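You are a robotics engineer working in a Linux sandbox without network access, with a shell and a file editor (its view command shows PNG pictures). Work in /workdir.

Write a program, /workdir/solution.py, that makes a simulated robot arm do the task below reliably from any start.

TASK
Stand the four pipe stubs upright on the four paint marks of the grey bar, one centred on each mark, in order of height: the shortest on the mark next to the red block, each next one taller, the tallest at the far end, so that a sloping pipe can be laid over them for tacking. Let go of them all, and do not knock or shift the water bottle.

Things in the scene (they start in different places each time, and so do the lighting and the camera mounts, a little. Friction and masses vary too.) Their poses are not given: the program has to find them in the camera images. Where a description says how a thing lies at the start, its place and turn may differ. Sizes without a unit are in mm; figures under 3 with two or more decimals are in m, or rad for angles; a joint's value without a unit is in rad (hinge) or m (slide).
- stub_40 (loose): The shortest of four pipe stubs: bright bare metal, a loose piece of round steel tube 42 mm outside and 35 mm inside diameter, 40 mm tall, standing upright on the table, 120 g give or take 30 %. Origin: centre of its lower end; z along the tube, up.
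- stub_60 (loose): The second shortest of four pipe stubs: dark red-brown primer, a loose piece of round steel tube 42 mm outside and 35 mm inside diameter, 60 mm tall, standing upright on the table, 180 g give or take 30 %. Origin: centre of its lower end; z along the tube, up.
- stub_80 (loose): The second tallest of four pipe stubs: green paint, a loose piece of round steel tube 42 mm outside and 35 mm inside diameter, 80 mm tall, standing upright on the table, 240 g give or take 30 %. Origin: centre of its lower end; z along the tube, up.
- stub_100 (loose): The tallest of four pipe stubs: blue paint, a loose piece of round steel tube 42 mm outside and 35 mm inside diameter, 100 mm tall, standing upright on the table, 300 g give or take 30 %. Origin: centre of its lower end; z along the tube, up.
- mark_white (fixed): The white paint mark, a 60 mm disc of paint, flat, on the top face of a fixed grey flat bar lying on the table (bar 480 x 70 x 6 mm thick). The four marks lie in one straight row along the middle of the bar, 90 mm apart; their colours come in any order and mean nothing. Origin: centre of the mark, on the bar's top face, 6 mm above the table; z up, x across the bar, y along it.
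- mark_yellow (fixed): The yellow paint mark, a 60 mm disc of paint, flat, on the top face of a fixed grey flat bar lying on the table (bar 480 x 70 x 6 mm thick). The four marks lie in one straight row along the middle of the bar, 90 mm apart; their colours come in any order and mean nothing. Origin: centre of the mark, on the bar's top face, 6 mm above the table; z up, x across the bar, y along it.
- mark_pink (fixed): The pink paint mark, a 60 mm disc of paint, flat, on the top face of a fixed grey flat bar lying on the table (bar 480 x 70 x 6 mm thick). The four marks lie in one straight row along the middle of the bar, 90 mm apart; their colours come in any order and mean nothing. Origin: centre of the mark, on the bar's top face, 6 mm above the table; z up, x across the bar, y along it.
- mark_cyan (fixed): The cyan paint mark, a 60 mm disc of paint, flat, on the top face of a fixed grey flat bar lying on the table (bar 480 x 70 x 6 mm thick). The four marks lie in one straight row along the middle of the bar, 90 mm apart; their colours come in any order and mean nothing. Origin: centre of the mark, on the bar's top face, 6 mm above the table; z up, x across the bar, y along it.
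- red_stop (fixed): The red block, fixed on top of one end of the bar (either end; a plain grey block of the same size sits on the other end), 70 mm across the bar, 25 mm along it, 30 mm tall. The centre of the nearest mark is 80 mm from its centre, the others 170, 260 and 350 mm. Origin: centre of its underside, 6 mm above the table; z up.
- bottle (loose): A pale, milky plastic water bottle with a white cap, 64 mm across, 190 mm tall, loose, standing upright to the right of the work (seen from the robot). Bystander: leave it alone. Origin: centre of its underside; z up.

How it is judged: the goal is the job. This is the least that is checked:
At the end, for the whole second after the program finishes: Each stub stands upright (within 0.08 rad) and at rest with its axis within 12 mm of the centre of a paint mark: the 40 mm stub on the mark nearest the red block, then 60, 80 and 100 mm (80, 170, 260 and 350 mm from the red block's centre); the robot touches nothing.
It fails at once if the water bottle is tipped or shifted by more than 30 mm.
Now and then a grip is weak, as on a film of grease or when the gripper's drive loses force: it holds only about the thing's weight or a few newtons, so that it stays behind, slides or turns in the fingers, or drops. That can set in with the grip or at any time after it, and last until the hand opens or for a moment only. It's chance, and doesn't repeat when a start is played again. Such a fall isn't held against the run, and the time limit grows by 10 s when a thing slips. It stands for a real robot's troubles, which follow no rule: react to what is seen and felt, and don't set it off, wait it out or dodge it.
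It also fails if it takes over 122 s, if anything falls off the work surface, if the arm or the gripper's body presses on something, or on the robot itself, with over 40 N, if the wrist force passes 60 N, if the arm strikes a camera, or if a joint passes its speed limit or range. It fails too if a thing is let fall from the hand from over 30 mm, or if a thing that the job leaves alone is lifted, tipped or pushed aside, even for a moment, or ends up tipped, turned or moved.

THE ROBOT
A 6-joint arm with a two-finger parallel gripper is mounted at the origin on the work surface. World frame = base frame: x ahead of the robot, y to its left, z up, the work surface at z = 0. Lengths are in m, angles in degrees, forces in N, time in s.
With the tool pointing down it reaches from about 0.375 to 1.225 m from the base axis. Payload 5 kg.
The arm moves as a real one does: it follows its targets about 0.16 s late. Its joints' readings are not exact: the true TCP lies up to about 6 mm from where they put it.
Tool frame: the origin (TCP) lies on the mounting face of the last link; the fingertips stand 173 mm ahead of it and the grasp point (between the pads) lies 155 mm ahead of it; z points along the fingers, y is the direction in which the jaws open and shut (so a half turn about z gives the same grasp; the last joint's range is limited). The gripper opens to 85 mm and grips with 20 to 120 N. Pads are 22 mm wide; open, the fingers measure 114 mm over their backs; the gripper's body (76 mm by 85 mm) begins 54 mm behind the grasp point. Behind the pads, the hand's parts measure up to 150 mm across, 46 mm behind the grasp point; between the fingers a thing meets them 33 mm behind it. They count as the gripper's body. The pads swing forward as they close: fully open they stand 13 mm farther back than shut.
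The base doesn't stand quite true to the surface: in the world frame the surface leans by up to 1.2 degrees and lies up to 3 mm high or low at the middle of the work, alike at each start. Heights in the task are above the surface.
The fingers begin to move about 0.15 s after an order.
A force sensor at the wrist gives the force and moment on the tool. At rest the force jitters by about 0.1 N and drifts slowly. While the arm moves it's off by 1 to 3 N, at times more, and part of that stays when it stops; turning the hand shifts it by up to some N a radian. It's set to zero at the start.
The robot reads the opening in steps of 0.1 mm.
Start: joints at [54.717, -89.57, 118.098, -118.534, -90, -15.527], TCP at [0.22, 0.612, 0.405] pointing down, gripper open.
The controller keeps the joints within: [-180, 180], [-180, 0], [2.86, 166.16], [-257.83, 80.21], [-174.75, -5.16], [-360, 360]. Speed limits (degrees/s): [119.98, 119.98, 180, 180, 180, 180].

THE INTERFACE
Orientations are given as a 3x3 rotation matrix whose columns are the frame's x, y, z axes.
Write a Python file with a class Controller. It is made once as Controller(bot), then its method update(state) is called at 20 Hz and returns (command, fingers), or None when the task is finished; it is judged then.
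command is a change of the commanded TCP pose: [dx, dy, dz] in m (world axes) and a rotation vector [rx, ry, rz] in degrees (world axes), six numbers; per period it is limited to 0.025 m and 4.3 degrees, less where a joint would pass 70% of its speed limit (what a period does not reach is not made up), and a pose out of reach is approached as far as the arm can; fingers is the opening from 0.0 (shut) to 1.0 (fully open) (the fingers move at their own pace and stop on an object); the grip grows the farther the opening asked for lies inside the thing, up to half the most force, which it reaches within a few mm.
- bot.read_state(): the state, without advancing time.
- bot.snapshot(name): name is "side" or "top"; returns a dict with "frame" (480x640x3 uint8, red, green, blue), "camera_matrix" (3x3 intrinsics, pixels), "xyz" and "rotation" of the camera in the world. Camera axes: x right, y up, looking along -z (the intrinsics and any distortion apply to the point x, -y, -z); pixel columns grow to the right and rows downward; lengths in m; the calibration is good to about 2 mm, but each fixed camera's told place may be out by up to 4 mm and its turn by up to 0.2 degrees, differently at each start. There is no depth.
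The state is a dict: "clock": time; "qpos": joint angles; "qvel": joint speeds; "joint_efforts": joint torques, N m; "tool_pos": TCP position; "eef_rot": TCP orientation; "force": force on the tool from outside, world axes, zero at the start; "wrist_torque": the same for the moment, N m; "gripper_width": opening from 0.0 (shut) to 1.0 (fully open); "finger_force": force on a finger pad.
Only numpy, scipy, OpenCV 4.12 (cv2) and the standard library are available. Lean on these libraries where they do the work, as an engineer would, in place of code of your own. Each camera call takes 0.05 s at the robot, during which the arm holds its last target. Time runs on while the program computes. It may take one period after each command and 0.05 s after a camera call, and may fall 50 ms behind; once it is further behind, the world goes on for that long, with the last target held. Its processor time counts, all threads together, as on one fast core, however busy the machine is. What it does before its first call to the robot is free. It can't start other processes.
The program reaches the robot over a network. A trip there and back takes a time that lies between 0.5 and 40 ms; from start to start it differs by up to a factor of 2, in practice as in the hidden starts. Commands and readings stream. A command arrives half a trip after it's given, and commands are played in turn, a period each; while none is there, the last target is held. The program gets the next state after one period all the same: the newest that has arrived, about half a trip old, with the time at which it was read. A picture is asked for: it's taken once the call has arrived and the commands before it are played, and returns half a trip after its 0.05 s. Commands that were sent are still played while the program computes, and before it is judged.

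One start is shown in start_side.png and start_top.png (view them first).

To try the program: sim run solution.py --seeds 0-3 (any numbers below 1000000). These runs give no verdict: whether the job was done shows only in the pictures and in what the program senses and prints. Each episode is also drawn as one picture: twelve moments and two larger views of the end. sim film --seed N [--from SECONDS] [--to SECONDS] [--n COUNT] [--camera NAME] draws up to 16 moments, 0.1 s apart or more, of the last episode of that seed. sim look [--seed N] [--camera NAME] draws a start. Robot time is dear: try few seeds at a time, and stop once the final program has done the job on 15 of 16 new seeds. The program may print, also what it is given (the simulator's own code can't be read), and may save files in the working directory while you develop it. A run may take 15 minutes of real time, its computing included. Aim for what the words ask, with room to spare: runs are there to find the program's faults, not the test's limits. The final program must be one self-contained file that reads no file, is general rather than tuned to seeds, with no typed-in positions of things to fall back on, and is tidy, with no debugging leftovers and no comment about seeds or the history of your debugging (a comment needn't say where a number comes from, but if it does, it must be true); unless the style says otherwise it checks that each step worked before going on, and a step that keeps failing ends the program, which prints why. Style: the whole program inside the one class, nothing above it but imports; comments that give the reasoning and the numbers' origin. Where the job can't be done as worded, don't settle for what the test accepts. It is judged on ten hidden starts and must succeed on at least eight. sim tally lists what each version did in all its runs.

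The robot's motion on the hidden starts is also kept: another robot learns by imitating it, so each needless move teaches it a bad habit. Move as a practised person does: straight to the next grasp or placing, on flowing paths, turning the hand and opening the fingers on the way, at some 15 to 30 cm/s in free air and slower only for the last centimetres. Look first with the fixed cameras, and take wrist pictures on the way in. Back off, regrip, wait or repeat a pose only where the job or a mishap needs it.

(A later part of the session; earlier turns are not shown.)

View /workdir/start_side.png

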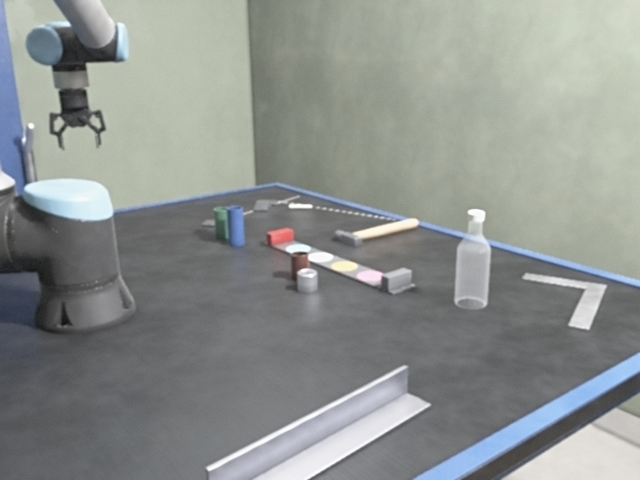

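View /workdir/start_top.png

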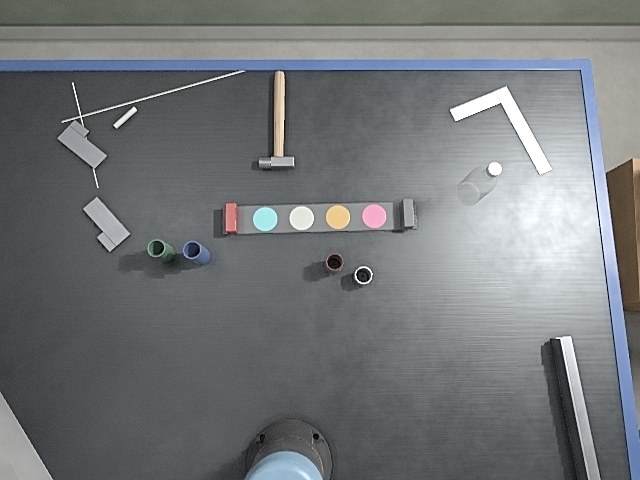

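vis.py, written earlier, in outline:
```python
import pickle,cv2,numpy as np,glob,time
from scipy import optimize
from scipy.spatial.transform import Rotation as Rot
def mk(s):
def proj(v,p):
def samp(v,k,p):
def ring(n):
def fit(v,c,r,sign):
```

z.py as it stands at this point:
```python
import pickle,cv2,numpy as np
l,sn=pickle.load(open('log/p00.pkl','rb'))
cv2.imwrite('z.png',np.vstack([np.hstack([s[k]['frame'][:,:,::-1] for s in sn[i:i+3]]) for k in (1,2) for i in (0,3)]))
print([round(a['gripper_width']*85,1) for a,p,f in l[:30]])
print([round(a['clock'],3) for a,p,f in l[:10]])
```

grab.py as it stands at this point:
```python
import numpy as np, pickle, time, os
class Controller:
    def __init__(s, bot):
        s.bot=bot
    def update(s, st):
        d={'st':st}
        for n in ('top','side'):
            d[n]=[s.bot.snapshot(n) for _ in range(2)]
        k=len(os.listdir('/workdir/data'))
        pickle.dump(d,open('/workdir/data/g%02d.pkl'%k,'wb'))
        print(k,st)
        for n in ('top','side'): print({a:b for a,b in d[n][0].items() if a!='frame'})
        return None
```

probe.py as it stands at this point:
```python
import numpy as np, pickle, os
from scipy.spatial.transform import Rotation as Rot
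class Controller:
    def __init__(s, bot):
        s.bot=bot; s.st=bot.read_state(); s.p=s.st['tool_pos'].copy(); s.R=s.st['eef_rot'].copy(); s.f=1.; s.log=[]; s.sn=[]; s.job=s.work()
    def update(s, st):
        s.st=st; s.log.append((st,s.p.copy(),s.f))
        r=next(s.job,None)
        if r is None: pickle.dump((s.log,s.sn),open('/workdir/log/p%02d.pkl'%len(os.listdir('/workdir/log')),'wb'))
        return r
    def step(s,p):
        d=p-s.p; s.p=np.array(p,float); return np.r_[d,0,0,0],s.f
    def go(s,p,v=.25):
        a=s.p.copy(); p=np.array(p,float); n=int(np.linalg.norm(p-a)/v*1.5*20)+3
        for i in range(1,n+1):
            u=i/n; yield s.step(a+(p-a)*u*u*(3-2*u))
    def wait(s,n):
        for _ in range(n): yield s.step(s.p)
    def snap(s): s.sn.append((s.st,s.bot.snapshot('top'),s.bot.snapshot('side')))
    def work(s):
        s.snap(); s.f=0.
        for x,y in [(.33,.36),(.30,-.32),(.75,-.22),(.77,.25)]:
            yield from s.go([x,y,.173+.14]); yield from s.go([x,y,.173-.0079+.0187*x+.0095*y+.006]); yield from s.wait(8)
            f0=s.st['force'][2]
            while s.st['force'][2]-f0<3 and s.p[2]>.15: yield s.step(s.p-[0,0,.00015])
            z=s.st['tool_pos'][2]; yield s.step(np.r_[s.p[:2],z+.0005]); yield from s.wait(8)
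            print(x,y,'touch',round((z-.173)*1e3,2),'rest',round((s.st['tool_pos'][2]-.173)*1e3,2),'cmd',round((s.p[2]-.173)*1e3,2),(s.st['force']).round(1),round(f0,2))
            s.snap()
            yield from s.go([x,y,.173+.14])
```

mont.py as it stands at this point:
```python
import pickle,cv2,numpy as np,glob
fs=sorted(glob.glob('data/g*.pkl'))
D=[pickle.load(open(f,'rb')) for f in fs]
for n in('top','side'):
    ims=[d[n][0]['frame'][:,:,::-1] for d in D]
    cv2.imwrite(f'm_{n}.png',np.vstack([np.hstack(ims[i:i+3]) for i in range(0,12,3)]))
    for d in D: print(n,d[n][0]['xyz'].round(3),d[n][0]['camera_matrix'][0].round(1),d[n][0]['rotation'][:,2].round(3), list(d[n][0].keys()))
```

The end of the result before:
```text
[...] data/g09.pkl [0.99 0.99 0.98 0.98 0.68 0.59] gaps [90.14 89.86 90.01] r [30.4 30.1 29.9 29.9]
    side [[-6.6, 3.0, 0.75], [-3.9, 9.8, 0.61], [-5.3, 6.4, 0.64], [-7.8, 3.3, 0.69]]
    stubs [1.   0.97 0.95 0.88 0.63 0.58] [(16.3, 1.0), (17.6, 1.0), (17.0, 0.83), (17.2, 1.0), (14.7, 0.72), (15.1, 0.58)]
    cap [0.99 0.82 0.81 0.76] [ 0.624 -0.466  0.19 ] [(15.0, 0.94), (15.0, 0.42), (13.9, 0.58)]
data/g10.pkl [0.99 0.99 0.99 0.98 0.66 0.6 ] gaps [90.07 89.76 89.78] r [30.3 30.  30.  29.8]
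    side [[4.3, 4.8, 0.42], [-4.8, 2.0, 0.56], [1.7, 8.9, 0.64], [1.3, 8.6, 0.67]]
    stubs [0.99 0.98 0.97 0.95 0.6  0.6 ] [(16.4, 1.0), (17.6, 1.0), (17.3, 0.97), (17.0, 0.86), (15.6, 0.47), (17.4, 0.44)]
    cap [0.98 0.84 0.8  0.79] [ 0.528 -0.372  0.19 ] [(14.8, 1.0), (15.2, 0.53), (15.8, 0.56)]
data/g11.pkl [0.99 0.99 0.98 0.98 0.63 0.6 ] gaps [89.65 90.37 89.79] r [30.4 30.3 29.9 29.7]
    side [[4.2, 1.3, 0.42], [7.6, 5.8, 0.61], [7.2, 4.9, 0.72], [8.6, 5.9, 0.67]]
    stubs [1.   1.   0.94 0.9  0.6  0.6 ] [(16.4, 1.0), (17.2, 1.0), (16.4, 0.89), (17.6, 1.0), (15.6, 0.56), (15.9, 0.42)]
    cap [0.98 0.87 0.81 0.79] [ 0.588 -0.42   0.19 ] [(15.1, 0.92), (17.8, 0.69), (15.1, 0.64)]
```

```bash
cd /workdir; python3 - <<'E'
from vis import *
for k in (4,7):
    v=mk(pickle.load(open('data/g%02d.pkl'%k,'rb'))['top'][0])
    p,s=radial(v,.1,.0195,.013,.4)
    print([ (LE@fit(v,q,.0175,1)[0]+O).round(4) for q in p[:4]])
E
python3 - <<'E'
s=open('/workdir/probe.py').read()
s=s[:s.index('    def work')]+'''    def work(s):
        x,y=0.4705,-0.0935
        z=.155+.086
        yield from s.go([x,y,z+.07]); yield from s.go([x,y,z]); yield from s.wait(4); s.snap()
        for w in (44,42,41,40,39,38,36,30):
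            s.f=w/85; yield from s.wait(12 if w==44 else 7); print(w,round(s.st['gripper_width']*85,1),round(s.st['finger_force'],1),s.st['force'].round(1))
        s.snap()
        for w in (41,40):
            s.f=50/85; yield from s.wait(8); s.f=w/85; yield from s.wait(10)
            z=s.p[2]
            yield from s.go(s.p+[0,0,.01]); yield from s.wait(5); print('lift',w,round(s.st['gripper_width']*85,1),round(s.st['finger_force'],1),s.st['force'].round(1))
            yield from s.go([x,y,z+.001]); yield from s.wait(3)
            o=[]
            while s.st['force'][2]<32 and s.p[2]>z-.004:
                yield s.step(s.p-[0,0,.00012]); o.append((round((s.st['tool_pos'][2]-z)*1e3,2).item(),round(s.st['force'][2],1).item(),round(s.st['finger_force'])))
            print(o)
            yield s.step(s.p+[0,0,.001]); yield from s.wait(3)
'''
open('/workdir/probe2.py','w').write(s)
E
```

```text
[array([ 0.4484, -0.2394,  0.0985]), array([ 0.4716, -0.0926,  0.1002]), array([0.4438, 0.2529, 0.1028]), array([0.4247, 0.0907, 0.101 ])]
[array([ 0.428 , -0.0632,  0.0997]), array([0.3495, 0.2394, 0.1009]), array([ 0.5038, -0.1813,  0.1001]), array([0.4785, 0.065 , 0.1018])]
```

```bash
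cd /workdir; sed -i 's/0.4705,-0.0935/0.4716,-0.0926/' probe2.py; sim run probe2.py --seeds 4
```

```text
seed 4: ran (16.2 s)
  peaks (forces smoothed over 0.04 s; joint_speed as a share of its limit): {'wrist_N': 38.06, 'joint_speed': 0.29}
  printed:
    44 44.0 0.0 [0.2 0.4 0.1]
    42 42.1 1.2 [-0.6  0.3  0.6]
    41 41.4 18.3 [-1.1  0.6  3.3]
    40 40.8 40.0 [-1.7  0.8  5.8]
    39 40.4 59.4 [-2.1  1.   7.6]
    38 40.4 59.4 [-2.1  0.9  7.5]
    36 40.4 59.4 [-2.   1.   7.6]
    30 40.4 59.4 [-2.   1.1  7.6]
    lift 41 41.4 18.4 [ 0.1  0.2 -3.4]
    [(1.93, -4.1, 18), (1.37, -3.6, 18), (1.06, -3.6, 18), (0.85, -3.6, 18), (0.7, -3.6, 18), (0.55, -3.7, 18), (0.42, -3.5, 18), (0.3, -3.5, 18), (0.2, -0.0, 19), (0.17, 1.8, 19), (0.14, 4.1, 19), (0.11, 6.1, 19), (0.08, 8.6, 19), (0.05, 10.8, 19), (0.02, 13.2, 20), (-0.0, 15.3, 20), (-0.03, 17.7, 20), (-0.06, 20.0, 20), (-0.08, 22.4, 20), (-0.11, 24.6, 20), (-0.14, 27.0, 21), (-0.17, 29.3, 21), (-0.19, 31.5, 21), (-0.21, 33.8, 21)]
    lift 40 40.8 40.2 [ 0.3  0.5 -3.3]
    [(1.93, -3.6, 40), (1.37, -3.6, 40), (1.05, -3.7, 40), (0.85, -3.7, 40), (0.69, -3.6, 40), (0.56, -3.6, 40), (0.45, -0.0, 40), (0.42, 2.2, 41), (0.39, 4.2, 41), (0.36, 6.5, 41), (0.33, 9.0, 41), (0.31, 11.5, 41), (0.28, 13.7, 42), (0.26, 16.0, 42), (0.23, 18.5, 42), (0.21, 20.9, 42), (0.19, 23.4, 42), (0.16, 25.8, 43), (0.13, 28.2, 43), (0.11, 30.6, 43), (0.09, 33.0, 43)]
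seed 4 drawn, picture: /workdir/pics/film_18_4.png
1 run
```

```bash
cd /workdir; cat > z.py <<'E'
from vis import *
ims=[]
for f in ('p00','p01','p02','p03'):
  l,sn=pickle.load(open(f'log/{f}.pkl','rb'))
  for st,t,s in sn[(0 if f=='p03' else 1):]:
    v=mk(t);c=LE.T@(st['tool_pos']-O)+[0,0,.175]
    g=np.stack(np.meshgrid(np.arange(.08,-.08,-.0005),np.arange(.08,-.08,-.0005),[0],indexing='ij'),-1)[:,:,0]+c
    im=np.clip(samp(v,'rgb',g),0,255).astype(np.uint8)[:,:,::-1].copy()
    cv2.drawMarker(im,(160,160),(0,0,255));cv2.circle(im,(160,160),92,(0,0,255))
    q=np.radians(st['qpos'][0]);cv2.line(im,(160,160),(int(160-40*np.sin(q)),int(160-40*np.cos(q))),(0,255,0))
    ims.append(im)
cv2.imwrite('z.png',np.vstack([np.hstack(ims[i:i+5]) for i in (0,5,10)]))
E
python3 z.py
```

View /workdir/z.png

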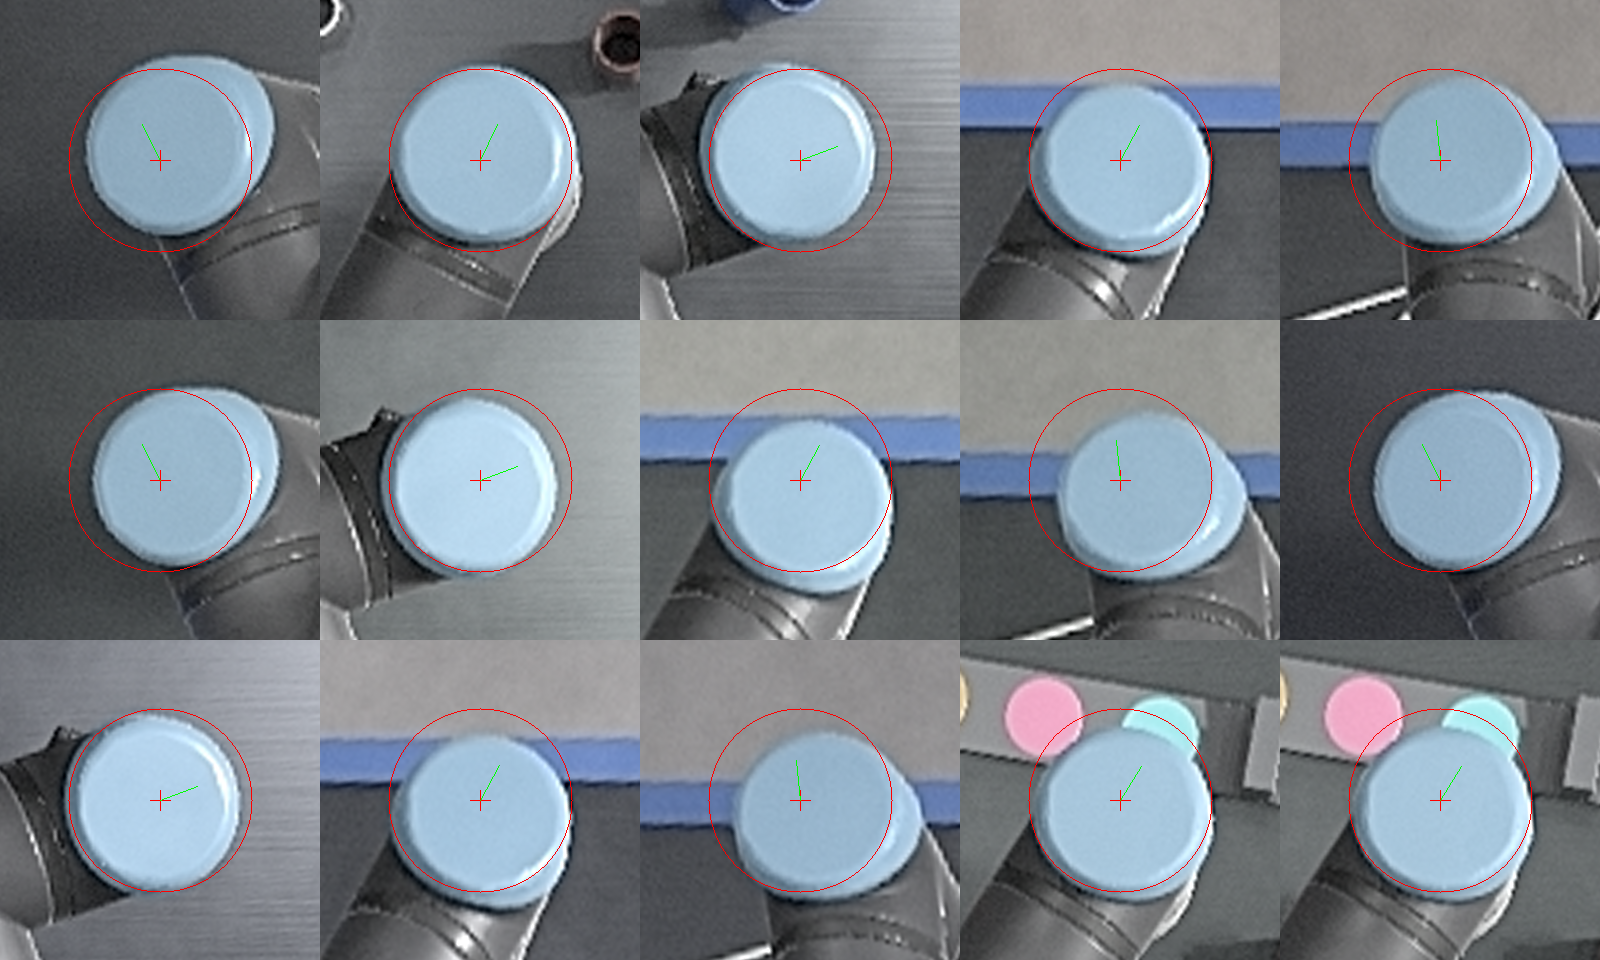

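```bash
cd /workdir; cat > solution.py <<'E'
import itertools

import cv2
import numpy as np
from scipy import optimize
from scipy.spatial.transform import Rotation


class Controller:
    """Stands four pipe stubs on the marks of the bar, the shortest by the red block.

    All poses are in the table frame (the surface is z = 0), and the hand's pose is that
    of its grasp point. The job is a generator that yields one command per period.
    """

    # Sizes in m, from the task's description. Stubs are numbered from the shortest.
    HEIGHTS = (0.040, 0.060, 0.080, 0.100)
    RADIUS, BORE = 0.021, 0.0175
    BAR_TOP, MARK_RADIUS, PITCH = 0.006, 0.030, 0.090
    GRASP, STROKE, PERIOD = 0.155, 0.085, 0.05
    UP = np.array([0.0, 0.0, 1.0])
    SURFACE = (-0.00805, 0.01931, 0.00903)
    COLOURS = np.array([[0.02, 0.0, -0.02], [0.10, -0.03, -0.07],
                        [-0.035, 0.06, -0.025], [-0.10, -0.03, 0.13]])
    ARM_OFFSET = np.array([0.0, 0.0])
    DEPTHS = (0.010, 0.016, 0.018, 0.018)
    OPEN = 0.075
    GRIP, GRIP_RATE = 18.0, 21500.0
    SPEED, ACCEL, TURN_RATE = 0.28, 0.9, np.radians(70)
    ROOM = 0.015
    CENTRED = 0.008
    TRIES = 5

    class Failure(Exception):
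        """A step that cannot be done; the text says why."""

    def __init__(self, bot):
        self.bot = bot
        height, slope_x, slope_y = self.SURFACE
        self.lean = Rotation.from_rotvec([slope_y, -slope_x, 0.0]).as_matrix()
        self.origin = height * self.UP
        self.state = bot.read_state()
        self.pos, self.rot = self.measured_pose()
        self.opening = self.STROKE
        self.park = self.pos.copy()
        self.centres = [None] * 4
        self.axes = [self.UP] * 4
        self.lost = set()
        self.placings = {}
        self.offset = self.ARM_OFFSET.copy()
        self.offset_rows = [(np.eye(2) / 0.0035, self.ARM_OFFSET / 0.0035)]
        self.job = self.work()

    def update(self, state):
        self.state = state
        try:
            return next(self.job, None)
        except self.Failure as reason:
            print(f"Giving up at {state['clock']:.1f} s: {reason}")
            return None

    # ------------------------------------------------------------------ the job

    def work(self):
        self.survey()
        tries = [0] * 4
        while True:
            todo = [i for i in range(4) if self.off_mark(i) > self.CENTRED]
            if self.lost or not todo:
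                yield from self.stand_back_and_look()
                todo = [i for i in range(4) if self.off_mark(i) > self.CENTRED]
            if not todo:
                print("Done; mm off the marks:", [round(1000 * self.off_mark(i), 1) for i in range(4)])
                return
            i = self.next_stub(todo)
            tries[i] += 1
            if tries[i] > self.TRIES:
                raise self.Failure(f"{self.name(i)} is not on its mark after {self.TRIES} tries")
            trouble = yield from self.transfer(i)
            if trouble:
                print(f"{self.state['clock']:.1f} s: {self.name(i)} {trouble}")
                self.lost.add(i)

    def name(self, i):
        return f"the {1000 * self.HEIGHTS[i]:.0f} mm stub"

    def standing(self, i):
        return self.axes[i][2] > 0.5

    def off_mark(self, i):
        if not self.standing(i):
            return np.inf
        return float(np.linalg.norm((self.centres[i] - self.marks[i])[:2]))

    def next_stub(self, todo):
        def empty_travel(order):
            starts = [self.pos] + [self.marks[i] for i in order]
            return sum(np.linalg.norm((self.centres[i] - s)[:2]) for i, s in zip(order, starts))
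        return min(itertools.permutations(todo), key=empty_travel)[0]

    def to_arm(self, point):
        return point + np.append(self.offset, 0.0)

    def transfer(self, i):
        height = self.HEIGHTS[i]
        self.placings.pop(i, None)
        seen_at, offset_at_pick = self.centres[i], self.offset
        grasp = self.to_arm(seen_at) + (height / 2 - self.DEPTHS[i]) * self.UP
        rot, _ = self.best_turn(grasp, self.upright_turns(), self.obstacles(without=i))
        self.opening = self.OPEN
        yield from self.follow(self.plan(grasp, rot, self.obstacles(), entry=self.DEPTHS[i] + 0.022), 0.04)
        if not (yield from self.grip()):
            yield from self.release()
            return "was missed"
        self.look(skip=i)

        above = grasp[2] - seen_at[2] + height / 2
        pad_x = self.rot[:2, 0]
        along_pads = pad_x @ (self.offset - offset_at_pick)
        load = (self.spheres(self.to_arm(seen_at), self.UP, height)[:, :3] - self.pos) @ self.rot
        goal = self.to_arm(self.marks[i]) + above * self.UP
        rot, _ = self.best_turn(goal, self.upright_turns(), self.obstacles(without=i))
        goal[:2] -= along_pads * rot[:2, 0]
        trouble = yield from self.set_down(goal, rot, self.obstacles(without=i), load)
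        yield from self.release()
        if trouble:
            self.centres[i] = np.append(self.measured_pose()[0][:2], height / 2)
            return trouble
        self.centres[i] = self.marks[i] + height / 2 * self.UP
        kept = np.outer(rot[:2, 0], pad_x)
        self.placings[i] = (kept - np.eye(2), (goal - self.marks[i])[:2] - kept @ offset_at_pick)
        return None

    def grip(self):
        self.opening = 2 * self.RADIUS - self.GRIP / self.GRIP_RATE
        for _ in range(30):
            width = self.width()
            yield self.step()
            if self.width() < self.OPEN - 0.02 and abs(self.width() - width) < 0.00015:
                break
        for _ in range(3):
            short = self.GRIP - self.state["finger_force"]
            if abs(short) < 5.0:
                break
            self.opening -= short / self.GRIP_RATE
            yield from self.wait(5)
        return not self.hand_empty()

    def hand_empty(self):
        return self.state["finger_force"] < 0.3 and self.width() < self.opening + 0.0002

    def release(self):
        self.opening = self.OPEN
        for _ in range(20):
            if self.width() > 2 * self.RADIUS + 0.004:
                return
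            yield self.step()
        raise self.Failure("the fingers do not open")

    def set_down(self, goal, rot, obstacles, load):
        path = self.plan(goal, rot, obstacles, entry=0.02, load=load)
        free = []

        def pressing():
            return self.state["force"][2] - np.median(free[-12:])

        def stop():
            if self.measured_pose()[0][2] > goal[2] + 0.003 or not free:
                free.append(self.state["force"][2])
            near = np.linalg.norm((self.pos - goal)[:2]) < 0.01
            return self.hand_empty() or (near and pressing() > 8.0)

        yield from self.follow(path, 0.015, stop)
        for n in range(30):
            if self.hand_empty():
                return "slipped out of the fingers"
            if pressing() > 3.0:
                return None
            yield self.step(self.pos - (0.0002 if n > 2 else 0.0) * self.UP)
        return "met no support"

    def stand_back_and_look(self):
        ring = self.ring(8)
        points = [self.centres[i] + self.HEIGHTS[i] / 2 * self.UP + 0.025 * ring for i in range(4)
                  if i in self.placings]
        points += [self.centres[i] + r * ring for i in self.lost for r in (0.03, 0.09)]
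        for goal in (self.viewpoint(np.vstack(points)), self.park):
            yield from self.follow(self.plan(goal, self.rot, self.obstacles()), 0.08)
            yield from self.wait(2)
            self.look()
            if not self.lost and not self.placings:
                return
        raise self.Failure("cannot find " + ", ".join(map(self.name, self.lost | set(self.placings))))

    # ------------------------------------------------------------------ moving

    def measured_pose(self):
        rot = self.lean.T @ self.state["eef_rot"]
        return self.lean.T @ (self.state["tool_pos"] - self.origin) + self.GRASP * rot[:, 2], rot

    def width(self):
        return self.state["gripper_width"] * self.STROKE

    def step(self, pos=None, rot=None):
        pos = self.pos if pos is None else pos
        rot = self.rot if rot is None else rot
        shift = pos - self.pos - self.GRASP * (rot - self.rot)[:, 2]
        turn = Rotation.from_matrix(rot @ self.rot.T).as_rotvec(degrees=True)
        self.pos, self.rot = pos, rot
        return np.concatenate([self.lean @ shift, self.lean @ turn]), self.opening / self.STROKE

    def wait(self, periods):
        for _ in range(periods):
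            yield self.step()

    def follow(self, path, end_speed, stop=None):
        points, turns = path
        legs = np.diff(points, axis=0)
        lengths = np.linalg.norm(legs, axis=1) + 1e-9
        along = np.append(0.0, np.cumsum(lengths))
        bend = np.linalg.norm(np.diff(legs / lengths[:, None], axis=0), axis=1) / lengths[1:]
        twist = np.linalg.norm(np.diff(turns, axis=0), axis=1) / lengths
        speed = np.minimum(self.SPEED, end_speed + 3.0 * (along[-1] - along))
        speed[1:-1] = np.minimum(speed[1:-1], np.sqrt(1.5 * self.ACCEL / (bend + 1e-9)))
        speed[1:] = np.minimum(speed[1:], self.TURN_RATE / (twist + 1e-9))
        speed[[0, -1]] = 0.0
        gain = 2 * self.ACCEL * abs(along[:, None] - along)
        speed = np.sqrt((speed ** 2 + gain).min(axis=1))
        times = np.append(0.0, np.cumsum(2 * lengths / (speed[1:] + speed[:-1])))
        ticks = np.linspace(0.0, times[-1], int(times[-1] / self.PERIOD) + 2)[1:]
        samples = np.array([np.interp(ticks, times, c) for c in np.hstack([points, turns]).T]).T
        for pos, rot in zip(samples[:, :3], Rotation.from_rotvec(samples[:, 3:]).as_matrix() @ self.rot):
            if stop and stop():
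                rise = np.clip(self.measured_pose()[0][2] - self.pos[2], 0.0, 0.024)
                yield self.step(self.pos + rise * self.UP)
                return
            yield self.step(pos, rot)

    # ------------------------------------------------------------------ planning

    @staticmethod
    def ring(count):
        angles = np.arange(count) * 2 * np.pi / count
        return np.stack([np.cos(angles), np.sin(angles), 0 * angles], axis=1)

    def spheres(self, centre, axis, length, radius=RADIUS):
        half = length / 2 - radius / 2
        steps = np.linspace(-half, half, int(2 * half / radius) + 2)
        return np.column_stack([centre + steps[:, None] * axis, np.full(len(steps), radius)])

    def obstacles(self, without=None):
        stubs = [self.spheres(self.centres[i], self.axes[i], self.HEIGHTS[i])
                 for i in range(4) if i != without]
        return np.vstack([self.fixtures] + stubs) + np.append(self.offset, [0.0, 0.0])

    def gaps(self, points, rots, obstacles, load=None):
        boxes = np.array([[0.012, self.OPEN / 2 + 0.015, -0.020, 0.018],
                          [0.020, 0.075, -0.100, -0.020],
                          [0.038, 0.043, -0.155, -0.054],
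                          [0.050, 0.050, -0.330, -0.155]])
        local = (obstacles[:, :3] - points[:, None]) @ rots
        x, y, z = (local[..., k, None] for k in range(3))
        outside = [abs(x) - boxes[:, 0], abs(y) - boxes[:, 1], np.maximum(boxes[:, 2] - z, z - boxes[:, 3])]
        gap = np.linalg.norm(np.maximum(outside, 0.0), axis=0).min(axis=-1)
        if load is not None:
            gap = np.minimum(gap, np.linalg.norm(local[:, :, None] - load, axis=-1).min(axis=-1) - self.RADIUS)
        return gap - obstacles[:, 3]

    def upright_turns(self):
        yaw = np.arctan2(self.rot[1, 1], self.rot[0, 1]) + np.radians(np.arange(-90, 90, 10))
        jaws = np.stack([np.cos(yaw), np.sin(yaw), 0 * yaw], axis=1)
        down = np.broadcast_to(-self.UP, jaws.shape)
        return np.stack([np.cross(jaws, down), jaws, down], axis=2)

    def best_turn(self, point, rots, obstacles):
        room = self.gaps(np.tile(point, (len(rots), 1)), rots, obstacles).min(axis=1)
        angle = Rotation.from_matrix(rots @ self.rot.T).magnitude()
        best = np.argmin(0.004 * angle - np.minimum(room, 0.022))
        return rots[best], room[best]

    def plan(self, goal, rot, obstacles, entry=0.0, load=None):
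        start = self.pos
        rotvec = Rotation.from_matrix(rot @ self.rot.T).as_rotvec()
        low = start[2] < 0.15
        leave = (0.02 * self.UP if load is not None else -0.04 * self.rot[:, 2]) * low
        enter = entry * (self.UP if load is not None else -rot[:, 2])
        first, last = start + leave, goal + enter
        u = np.linspace(0.0, 1.0, 61)[:, None]
        blend = u * u * (3 - 2 * u)
        level = first + blend * (last - first)
        radii, bearings = np.hypot(*np.array([first, last]).T[:2]), np.arctan2([first[1], last[1]], [first[0], last[0]])
        bearing = bearings[0] + blend * (bearings[1] - bearings[0])
        arc = (radii[0] + blend * (radii[1] - radii[0])) * np.hstack([np.cos(bearing), np.sin(bearing)])
        for share in np.linspace(0.0, 1.0, 11):
            track = level[:, :2] + share * (arc - level[:, :2])
            if np.hypot(*track.T).min() > min(0.40, radii.min() - 0.002):
                break
        level[:, :2] = track
        straight = np.linspace(0.0, 1.0, 11)[:, None]
        head = start + straight[:-1] * leave if low else np.empty((0, 3))
        tail = last - straight[1:] * enter if entry else np.empty((0, 3))
        turns = np.vstack([0 * head, blend * rotvec, 0 * tail + rotvec])
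        rots = Rotation.from_rotvec(turns[::2]).as_matrix() @ self.rot
        at_ends = self.gaps(np.array([start, goal]), np.array([self.rot, rot]), obstacles, load)
        needed = np.minimum(self.ROOM, at_ends.min(axis=0) - 0.003)
        least = min(0.05, 0.3 * np.linalg.norm(last - first))
        for more in sorted(itertools.product((0.0, 0.04, 0.09, 0.16, 0.26, 0.4), repeat=2), key=sum):
            rise, fall = least * low + more[0], least * (entry > 0) + more[1]
            points = np.vstack([head, level + 3 * u * (1 - u) * ((1 - u) * rise + u * fall) * self.UP, tail])
            if (self.gaps(points[::2], rots, obstacles, load) > needed).all():
                return points, turns
        raise self.Failure("there is no clear path for the hand")

    def arm_spheres(self, pos, rot):
        tool = rot[:, 2]
        flange = pos - self.GRASP * tool
        wrist2 = flange - 0.117 * tool
        bearing = np.arctan2(wrist2[1], wrist2[0]) - np.arcsin(min(1.0, 0.174 / np.hypot(*wrist2[:2])))
        out = np.array([np.cos(bearing), np.sin(bearing), 0.0])
        left = np.cross(self.UP, out)
        back = np.cross(left, tool)
        wrist1 = wrist2 + 0.120 * back / np.linalg.norm(back)
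        ahead, rise = wrist1 @ out, wrist1[2] - 0.181
        span = np.hypot(ahead, rise)
        pitch = np.arctan2(rise, ahead) + np.arccos(min(1.0, (0.613 ** 2 + span ** 2 - 0.572 ** 2) / (1.226 * span)))
        elbow = 0.613 * np.cos(pitch) * out + (0.181 + 0.613 * np.sin(pitch)) * self.UP
        chain = [(0.181 * self.UP + 0.176 * left, 0.085), (elbow + 0.2 * left, 0.075), (elbow + 0.039 * left, 0.07),
                 (wrist1 - 0.145 * left, 0.055), (wrist1, 0.055), (wrist2 - 0.02 * tool, 0.055), (flange, 0.05),
                 (pos - 0.05 * tool, 0.07)]
        chain = [np.append(*link) for link in chain]
        return np.vstack([np.linspace(a, b, 10) for a, b in zip(chain, chain[1:])])

    def in_view(self, points, pos, rot, margin=0.0):
        arm = self.arm_spheres(pos, rot)
        rays = points - self.eye
        rays /= np.linalg.norm(rays, axis=1, keepdims=True)
        to_arm = arm[:, :3] - self.eye
        return ((to_arm ** 2).sum(axis=1) - (rays @ to_arm.T) ** 2 > (arm[:, 3] + margin) ** 2).all(axis=1)

    def viewpoint(self, points):
        above = np.append(self.pos[:2], 0.18)
        for distance in np.arange(0.04, 0.5, 0.04):
            for goal in above + distance * self.ring(12):
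                if (0.40 < np.hypot(*goal[:2]) < 0.8 and np.hypot(*(goal - self.bottle)[:2]) > 0.16
                        and self.in_view(points, goal, self.rot, 0.01).all()):
                    return goal
        return self.park

    # ------------------------------------------------------------------ seeing

    def picture(self, camera):
        shot = self.bot.snapshot(camera)
        eye = self.lean.T @ (shot["xyz"] - self.origin)
        rot = np.diag([1.0, -1.0, -1.0]) @ shot["rotation"].T @ self.lean
        rgb = shot["frame"].astype(np.float32)
        return {"rgb": rgb, "grey": cv2.cvtColor(rgb, cv2.COLOR_RGB2GRAY), "eye": eye,
                "light": np.log(np.maximum.reduce(cv2.split(rgb)) + 10),
                "matrix": shot["camera_matrix"] @ np.column_stack([rot, -rot @ eye])}

    @staticmethod
    def sample(view, layer, points):
        image = points @ view["matrix"][:, :3].T + view["matrix"][:, 3]
        pixels = (image[..., :2] / image[..., 2:]).astype(np.float32)
        return cv2.remap(view[layer], pixels, None, cv2.INTER_CUBIC, borderMode=cv2.BORDER_REPLICATE)

    @staticmethod
    def grid(z, around=None, span=0.0, cell=0.002):
        low, high = ((0.15, -0.7), (1.0, 0.7)) if around is None else (around[:2] - span, around[:2] + span)
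        x, y = np.meshgrid(*(np.arange(a, b, cell) for a, b in zip(low, high)), indexing="ij")
        return np.stack([x, y, np.full_like(x, z)], axis=-1)

    def round_score(self, view, grid, bright, dark, contrast):
        light = self.sample(view, "light", grid)
        cell = grid[1, 0, 0] - grid[0, 0, 0]
        score = 0.0
        for ray in self.ring(16)[:, :2]:
            a, b = (np.roll(light, -np.round(ray * r / cell).astype(int), (0, 1)) for r in (bright, dark))
            score = score + np.tanh((a - b) / contrast) / 16
        return score

    @staticmethod
    def peaks(grid, score, least):
        found = (score == cv2.dilate(score, np.ones((15, 15)))) & (score > least)
        return grid[found][np.argsort(-score[found])]

    def fit_circle(self, view, centre, radius, sign):
        rays = self.ring(36)
        model = np.column_stack([rays[:, :2], np.ones(36)])
        for span in (0.005, 0.003):
            radii = radius + np.arange(-span - 0.001, span + 0.001, 0.00025)
            profile = sign * self.sample(view, "grey", centre + rays[:, None] * radii[:, None])
            edge = radii[4:-4][np.argmax(profile[:, 8:] - profile[:, :-8], axis=1)]
            fit = optimize.least_squares(lambda x: model @ x - edge, [0.0, 0.0, radius], lambda x: model.copy(),
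                                         loss="cauchy", f_scale=0.0007, max_nfev=12)
            centre = centre + np.append(fit.x[:2], 0.0)
        return centre, np.mean(abs(fit.fun) < 0.0012)

    def tint(self, view, points, reference):
        ratio = np.log(self.sample(view, "rgb", points).mean(axis=(0, 1)).clip(1)
                       / np.median(self.sample(view, "rgb", reference), axis=(0, 1)).clip(1))
        return ratio - ratio.mean()

    def survey(self):
        top, side = self.picture("top"), self.picture("side")
        self.eye, self.first_view = top["eye"], top
        self.find_bar(top)
        self.find_bottle(top, side)
        self.lost = set(range(4))
        self.find_standing(top)
        if self.lost:
            raise self.Failure("cannot find " + ", ".join(map(self.name, self.lost)))

    def find_bar(self, view):
        grid = self.grid(self.BAR_TOP)
        discs = self.peaks(grid, self.round_score(view, grid, 0.026, 0.034, 0.2), 0.5)[:8]
        steps = (np.arange(4)[:, None] - 1.5) * self.PITCH
        for four in itertools.combinations(discs, 4):
            row = np.array(sorted(four, key=lambda p: p[1]))
            along = (row[3] - row[0]) / np.linalg.norm(row[3] - row[0])
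            if abs(row - row.mean(axis=0) - steps * along).max() < 0.007:
                break
        else:
            raise self.Failure("cannot find a row of four marks")
        row = np.array([self.fit_circle(view, p, self.MARK_RADIUS, -1)[0] for p in row])
        along = (row[3] - row[0]) / np.linalg.norm(row[3] - row[0])
        ends = np.array([row[0] - 0.080 * along, row[3] + 0.080 * along])
        patches = [(end + 0.030 * self.UP + 0.006 * self.ring(8))[None] for end in ends]
        redder = self.tint(view, *patches)[0]
        if abs(redder) < 0.1:
            raise self.Failure("cannot tell which end block is the red one")
        self.marks = row if redder > 0 else row[::-1]
        across = np.cross(along, self.UP)
        self.fixtures = np.vstack([self.spheres(end + 0.015 * self.UP, across, 0.070, 0.020) for end in ends])

    def find_bottle(self, top, side):
        grid = self.grid(0.190, cell=0.004)
        score = self.round_score(top, grid, 0.010, 0.020, 0.2)
        across = np.cross(grid - side["eye"], self.UP)
        across /= np.linalg.norm(across, axis=-1, keepdims=True)
        for z, sign in itertools.product((0.02, 0.06, 0.10), (-1, 1)):
            inner, outer = (self.sample(side, "light", grid + (z - 0.190) * self.UP + sign * r * across)
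                            for r in (0.026, 0.039))
            score += np.tanh((inner - outer) / 0.3) / 6
        self.bottle_score = score.max()
        if score.max() < 1.0:
            raise self.Failure("cannot find the bottle")
        self.bottle = grid.reshape(-1, 3)[score.argmax()] - 0.095 * self.UP
        self.fixtures = np.vstack([self.fixtures, self.spheres(self.bottle, self.UP, 0.190, 0.047)])

    def rim_near(self, view, i, top):
        grid = self.grid(top[2], top, 0.04)
        score = self.round_score(view, grid, 0.0195, 0.013, 0.4)[10:-10, 10:-10]
        rim, share = self.fit_circle(view, grid[10:-10, 10:-10].reshape(-1, 3)[score.argmax()], self.BORE, 1)
        self.dbg = (score.max(), share)
        return rim - self.HEIGHTS[i] / 2 * self.UP if score.max() > 0.6 and share > 0.7 else None

    def find_standing(self, view):
        grid = self.grid(0.070)
        rims = self.peaks(grid, self.round_score(view, grid, 0.0195, 0.013, 0.4), 0.72)[:8]
        ring = self.ring(24)
        misfit = np.zeros((4, len(rims)))
        for k, rim in enumerate(rims):
            tint = self.tint(view, rim + ring * [[[0.017]], [[0.020]]], rim + ring * [[[0.045]], [[0.06]]])
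            misfit[:, k] = np.linalg.norm(self.COLOURS - tint, axis=1)
        for i, k in zip(*optimize.linear_sum_assignment(misfit)):
            ray = rims[k] - self.eye
            top = self.eye + ray * (self.HEIGHTS[i] - self.eye[2]) / ray[2]
            centre = self.rim_near(view, i, top)
            if centre is not None and i in self.lost:
                self.centres[i], self.axes[i] = centre, self.UP
                self.lost.remove(i)

    def look(self, skip=None):
        def top(i):
            return self.centres[i] + self.HEIGHTS[i] / 2 * self.UP
        due = [i for i in range(4) if i != skip and i not in self.lost and self.standing(i)
               and self.in_view(top(i) + self.RADIUS * self.ring(8), self.pos, self.rot).all()]
        view = self.picture("top")
        for i in due:
            centre = self.rim_near(view, i, top(i))
            placing = self.placings.pop(i, None)
            if centre is None:
                self.lost.add(i)
                continue
            self.centres[i] = centre
            if placing:
                self.learn_offset(placing[0], (centre - self.marks[i])[:2] - placing[1])
        if self.lost:
            self.find_standing(view)

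    def learn_offset(self, matrix, seen):
        self.offset_rows.append((matrix / 0.0015, seen / 0.0015))
        matrices, values = zip(*self.offset_rows)
        self.offset = np.linalg.lstsq(np.vstack(matrices), np.concatenate(values), rcond=None)[0]
E
cat > dev.py <<'E'
import numpy as np, pickle, os, time
_ns={}
exec(open('/workdir/solution.py').read(),_ns)
Base=_ns['Controller']
class Spy:
    def __init__(s,bot,c): s.b=bot;s.c=c
    def read_state(s): return s.b.read_state()
    def snapshot(s,n):
        r=s.b.snapshot(n); s.c.shots.append((n,s.c.state,s.c.pos.copy(),s.c.rot.copy(),r,[None if c is None else c.copy() for c in s.c.centres])); return r
class Controller(Base):
    def __init__(s,bot):
        s.shots=[];s.log=[];s.ev=[]
        s.tag='/workdir/log/r%03d.pkl'%len(os.listdir('/workdir/log'))
        super().__init__(Spy(bot,s))
    def update(s,st):
        t=time.process_time()
        r=super().update(st)
        s.log.append((st,s.pos.copy(),s.opening,time.process_time()-t))
        if r is None:
            print(s.tag,'offset',(s.offset*1e3).round(1),'slow',[(round(l[0]['clock'],1),round(l[3],2)) for l in s.log if l[3]>.05])
            pickle.dump(dict(log=s.log,shots=s.shots,ev=s.ev,marks=s.marks,rows=s.offset_rows,centres=s.centres),open(s.tag,'wb'))
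        return r
    def transfer(s,i):
        s.ev.append(('t',i,s.state['clock']));print('transfer',i,round(s.state['clock'],1),(s.centres[i]*1e3).round())
        return (yield from super().transfer(i))
    def grip(s):
        r=yield from super().grip()
        print('  grip',round(s.state['clock'],1),round(s.opening*1e3,2),round(s.width()*1e3,1),round(s.state['finger_force'],1),'track',((s.measured_pose()[0]-s.pos)*1e3).round(1));return r
    def set_down(s,goal,*a,**k):
        r=yield from super().set_down(goal,*a,**k)
        print('  down',round(s.state['clock'],1),r,((s.measured_pose()[0]-goal)*1e3).round(1),[round(float(l[0]['force'][2]),1) for l in s.log[-6:]],round(s.state['force'][2],1));return r
    def learn_offset(s,m,seen):
        super().learn_offset(m,seen);print('  learn',[round(s.off_mark(i)*1e3,1) for i in range(4)],(seen*1e3).round(1),(s.offset*1e3).round(1),np.round(s.dbg,2))
E
cat > off.py <<'E'
import pickle,glob,time,numpy as np
from solution import Controller
class Bot:
    def __init__(s,d): s.d=d
    def read_state(s): return s.d['st']
    def snapshot(s,n): return s.d[n][0]
if __name__=='__main__':
  for f in sorted(glob.glob('data/g*.pkl')):
    c=Controller(Bot(pickle.load(open(f,'rb'))));t=time.time();c.survey()
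    print(f,round(time.time()-t,2),c.bottle.round(3),getattr(c,'bottle_score',0),c.marks[0].round(3),[x[:2].round(3).tolist() for x in c.centres])
E
python3 off.py
```

```text
data/g00.pkl 0.32 [ 0.582 -0.424  0.095] 1.9508411 [0.646 0.166 0.006] [[0.536, 0.144], [0.51, -0.073], [0.431, 0.246], [0.424, -0.394]]
data/g01.pkl 0.26 [ 0.618 -0.452  0.095] 1.623382 [0.64  0.161 0.006] [[0.458, 0.183], [0.315, -0.269], [0.464, 0.044], [0.573, -0.033]]
data/g02.pkl 0.32 [ 0.542 -0.412  0.095] 1.9541537 [ 0.623 -0.047  0.006] [[0.513, -0.293], [0.485, 0.16], [0.51, 0.025], [0.359, 0.275]]
data/g03.pkl 0.3 [ 0.642 -0.472  0.095] 1.9776996 [ 0.631 -0.12   0.006] [[0.395, 0.373], [0.49, -0.33], [0.417, 0.069], [0.479, -0.044]]
data/g04.pkl 0.28 [ 0.598 -0.428  0.095] 1.9468808 [0.677 0.132 0.006] [[0.435, 0.1], [0.457, -0.245], [0.449, 0.26], [0.474, -0.092]]
data/g05.pkl 0.29 [ 0.594 -0.444  0.095] 1.9785023 [0.665 0.111 0.006] [[0.45, -0.075], [0.476, 0.029], [0.538, -0.324], [0.511, 0.201]]
data/g06.pkl 0.26 [ 0.662 -0.408  0.095] 1.7632588 [ 0.567 -0.266  0.006] [[0.494, 0.188], [0.522, 0.366], [0.413, -0.189], [0.397, -0.277]]
data/g07.pkl 0.24 [ 0.606 -0.448  0.095] 1.9440165 [0.627 0.016 0.006] [[0.354, 0.256], [0.487, 0.07], [0.432, -0.063], [0.506, -0.18]]
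data/g08.pkl 0.21 [ 0.63  -0.392  0.095] 1.8867023 [0.671 0.151 0.006] [[0.566, 0.085], [0.389, 0.178], [0.512, -0.401], [0.454, -0.098]]
data/g09.pkl 0.21 [ 0.622 -0.46   0.095] 1.9356374 [0.658 0.126 0.006] [[0.508, 0.1], [0.437, -0.056], [0.363, 0.314], [0.49, -0.285]]
data/g10.pkl 0.21 [ 0.53  -0.372  0.095] 1.7182063 [ 0.564 -0.173  0.006] [[0.489, 0.142], [0.341, 0.28], [0.423, -0.043], [0.425, -0.284]]
data/g11.pkl 0.22 [ 0.586 -0.42   0.095] 1.9180543 [ 0.588 -0.146  0.006] [[0.482, -0.122], [0.538, 0.058], [0.357, -0.299], [0.367, 0.316]]
```

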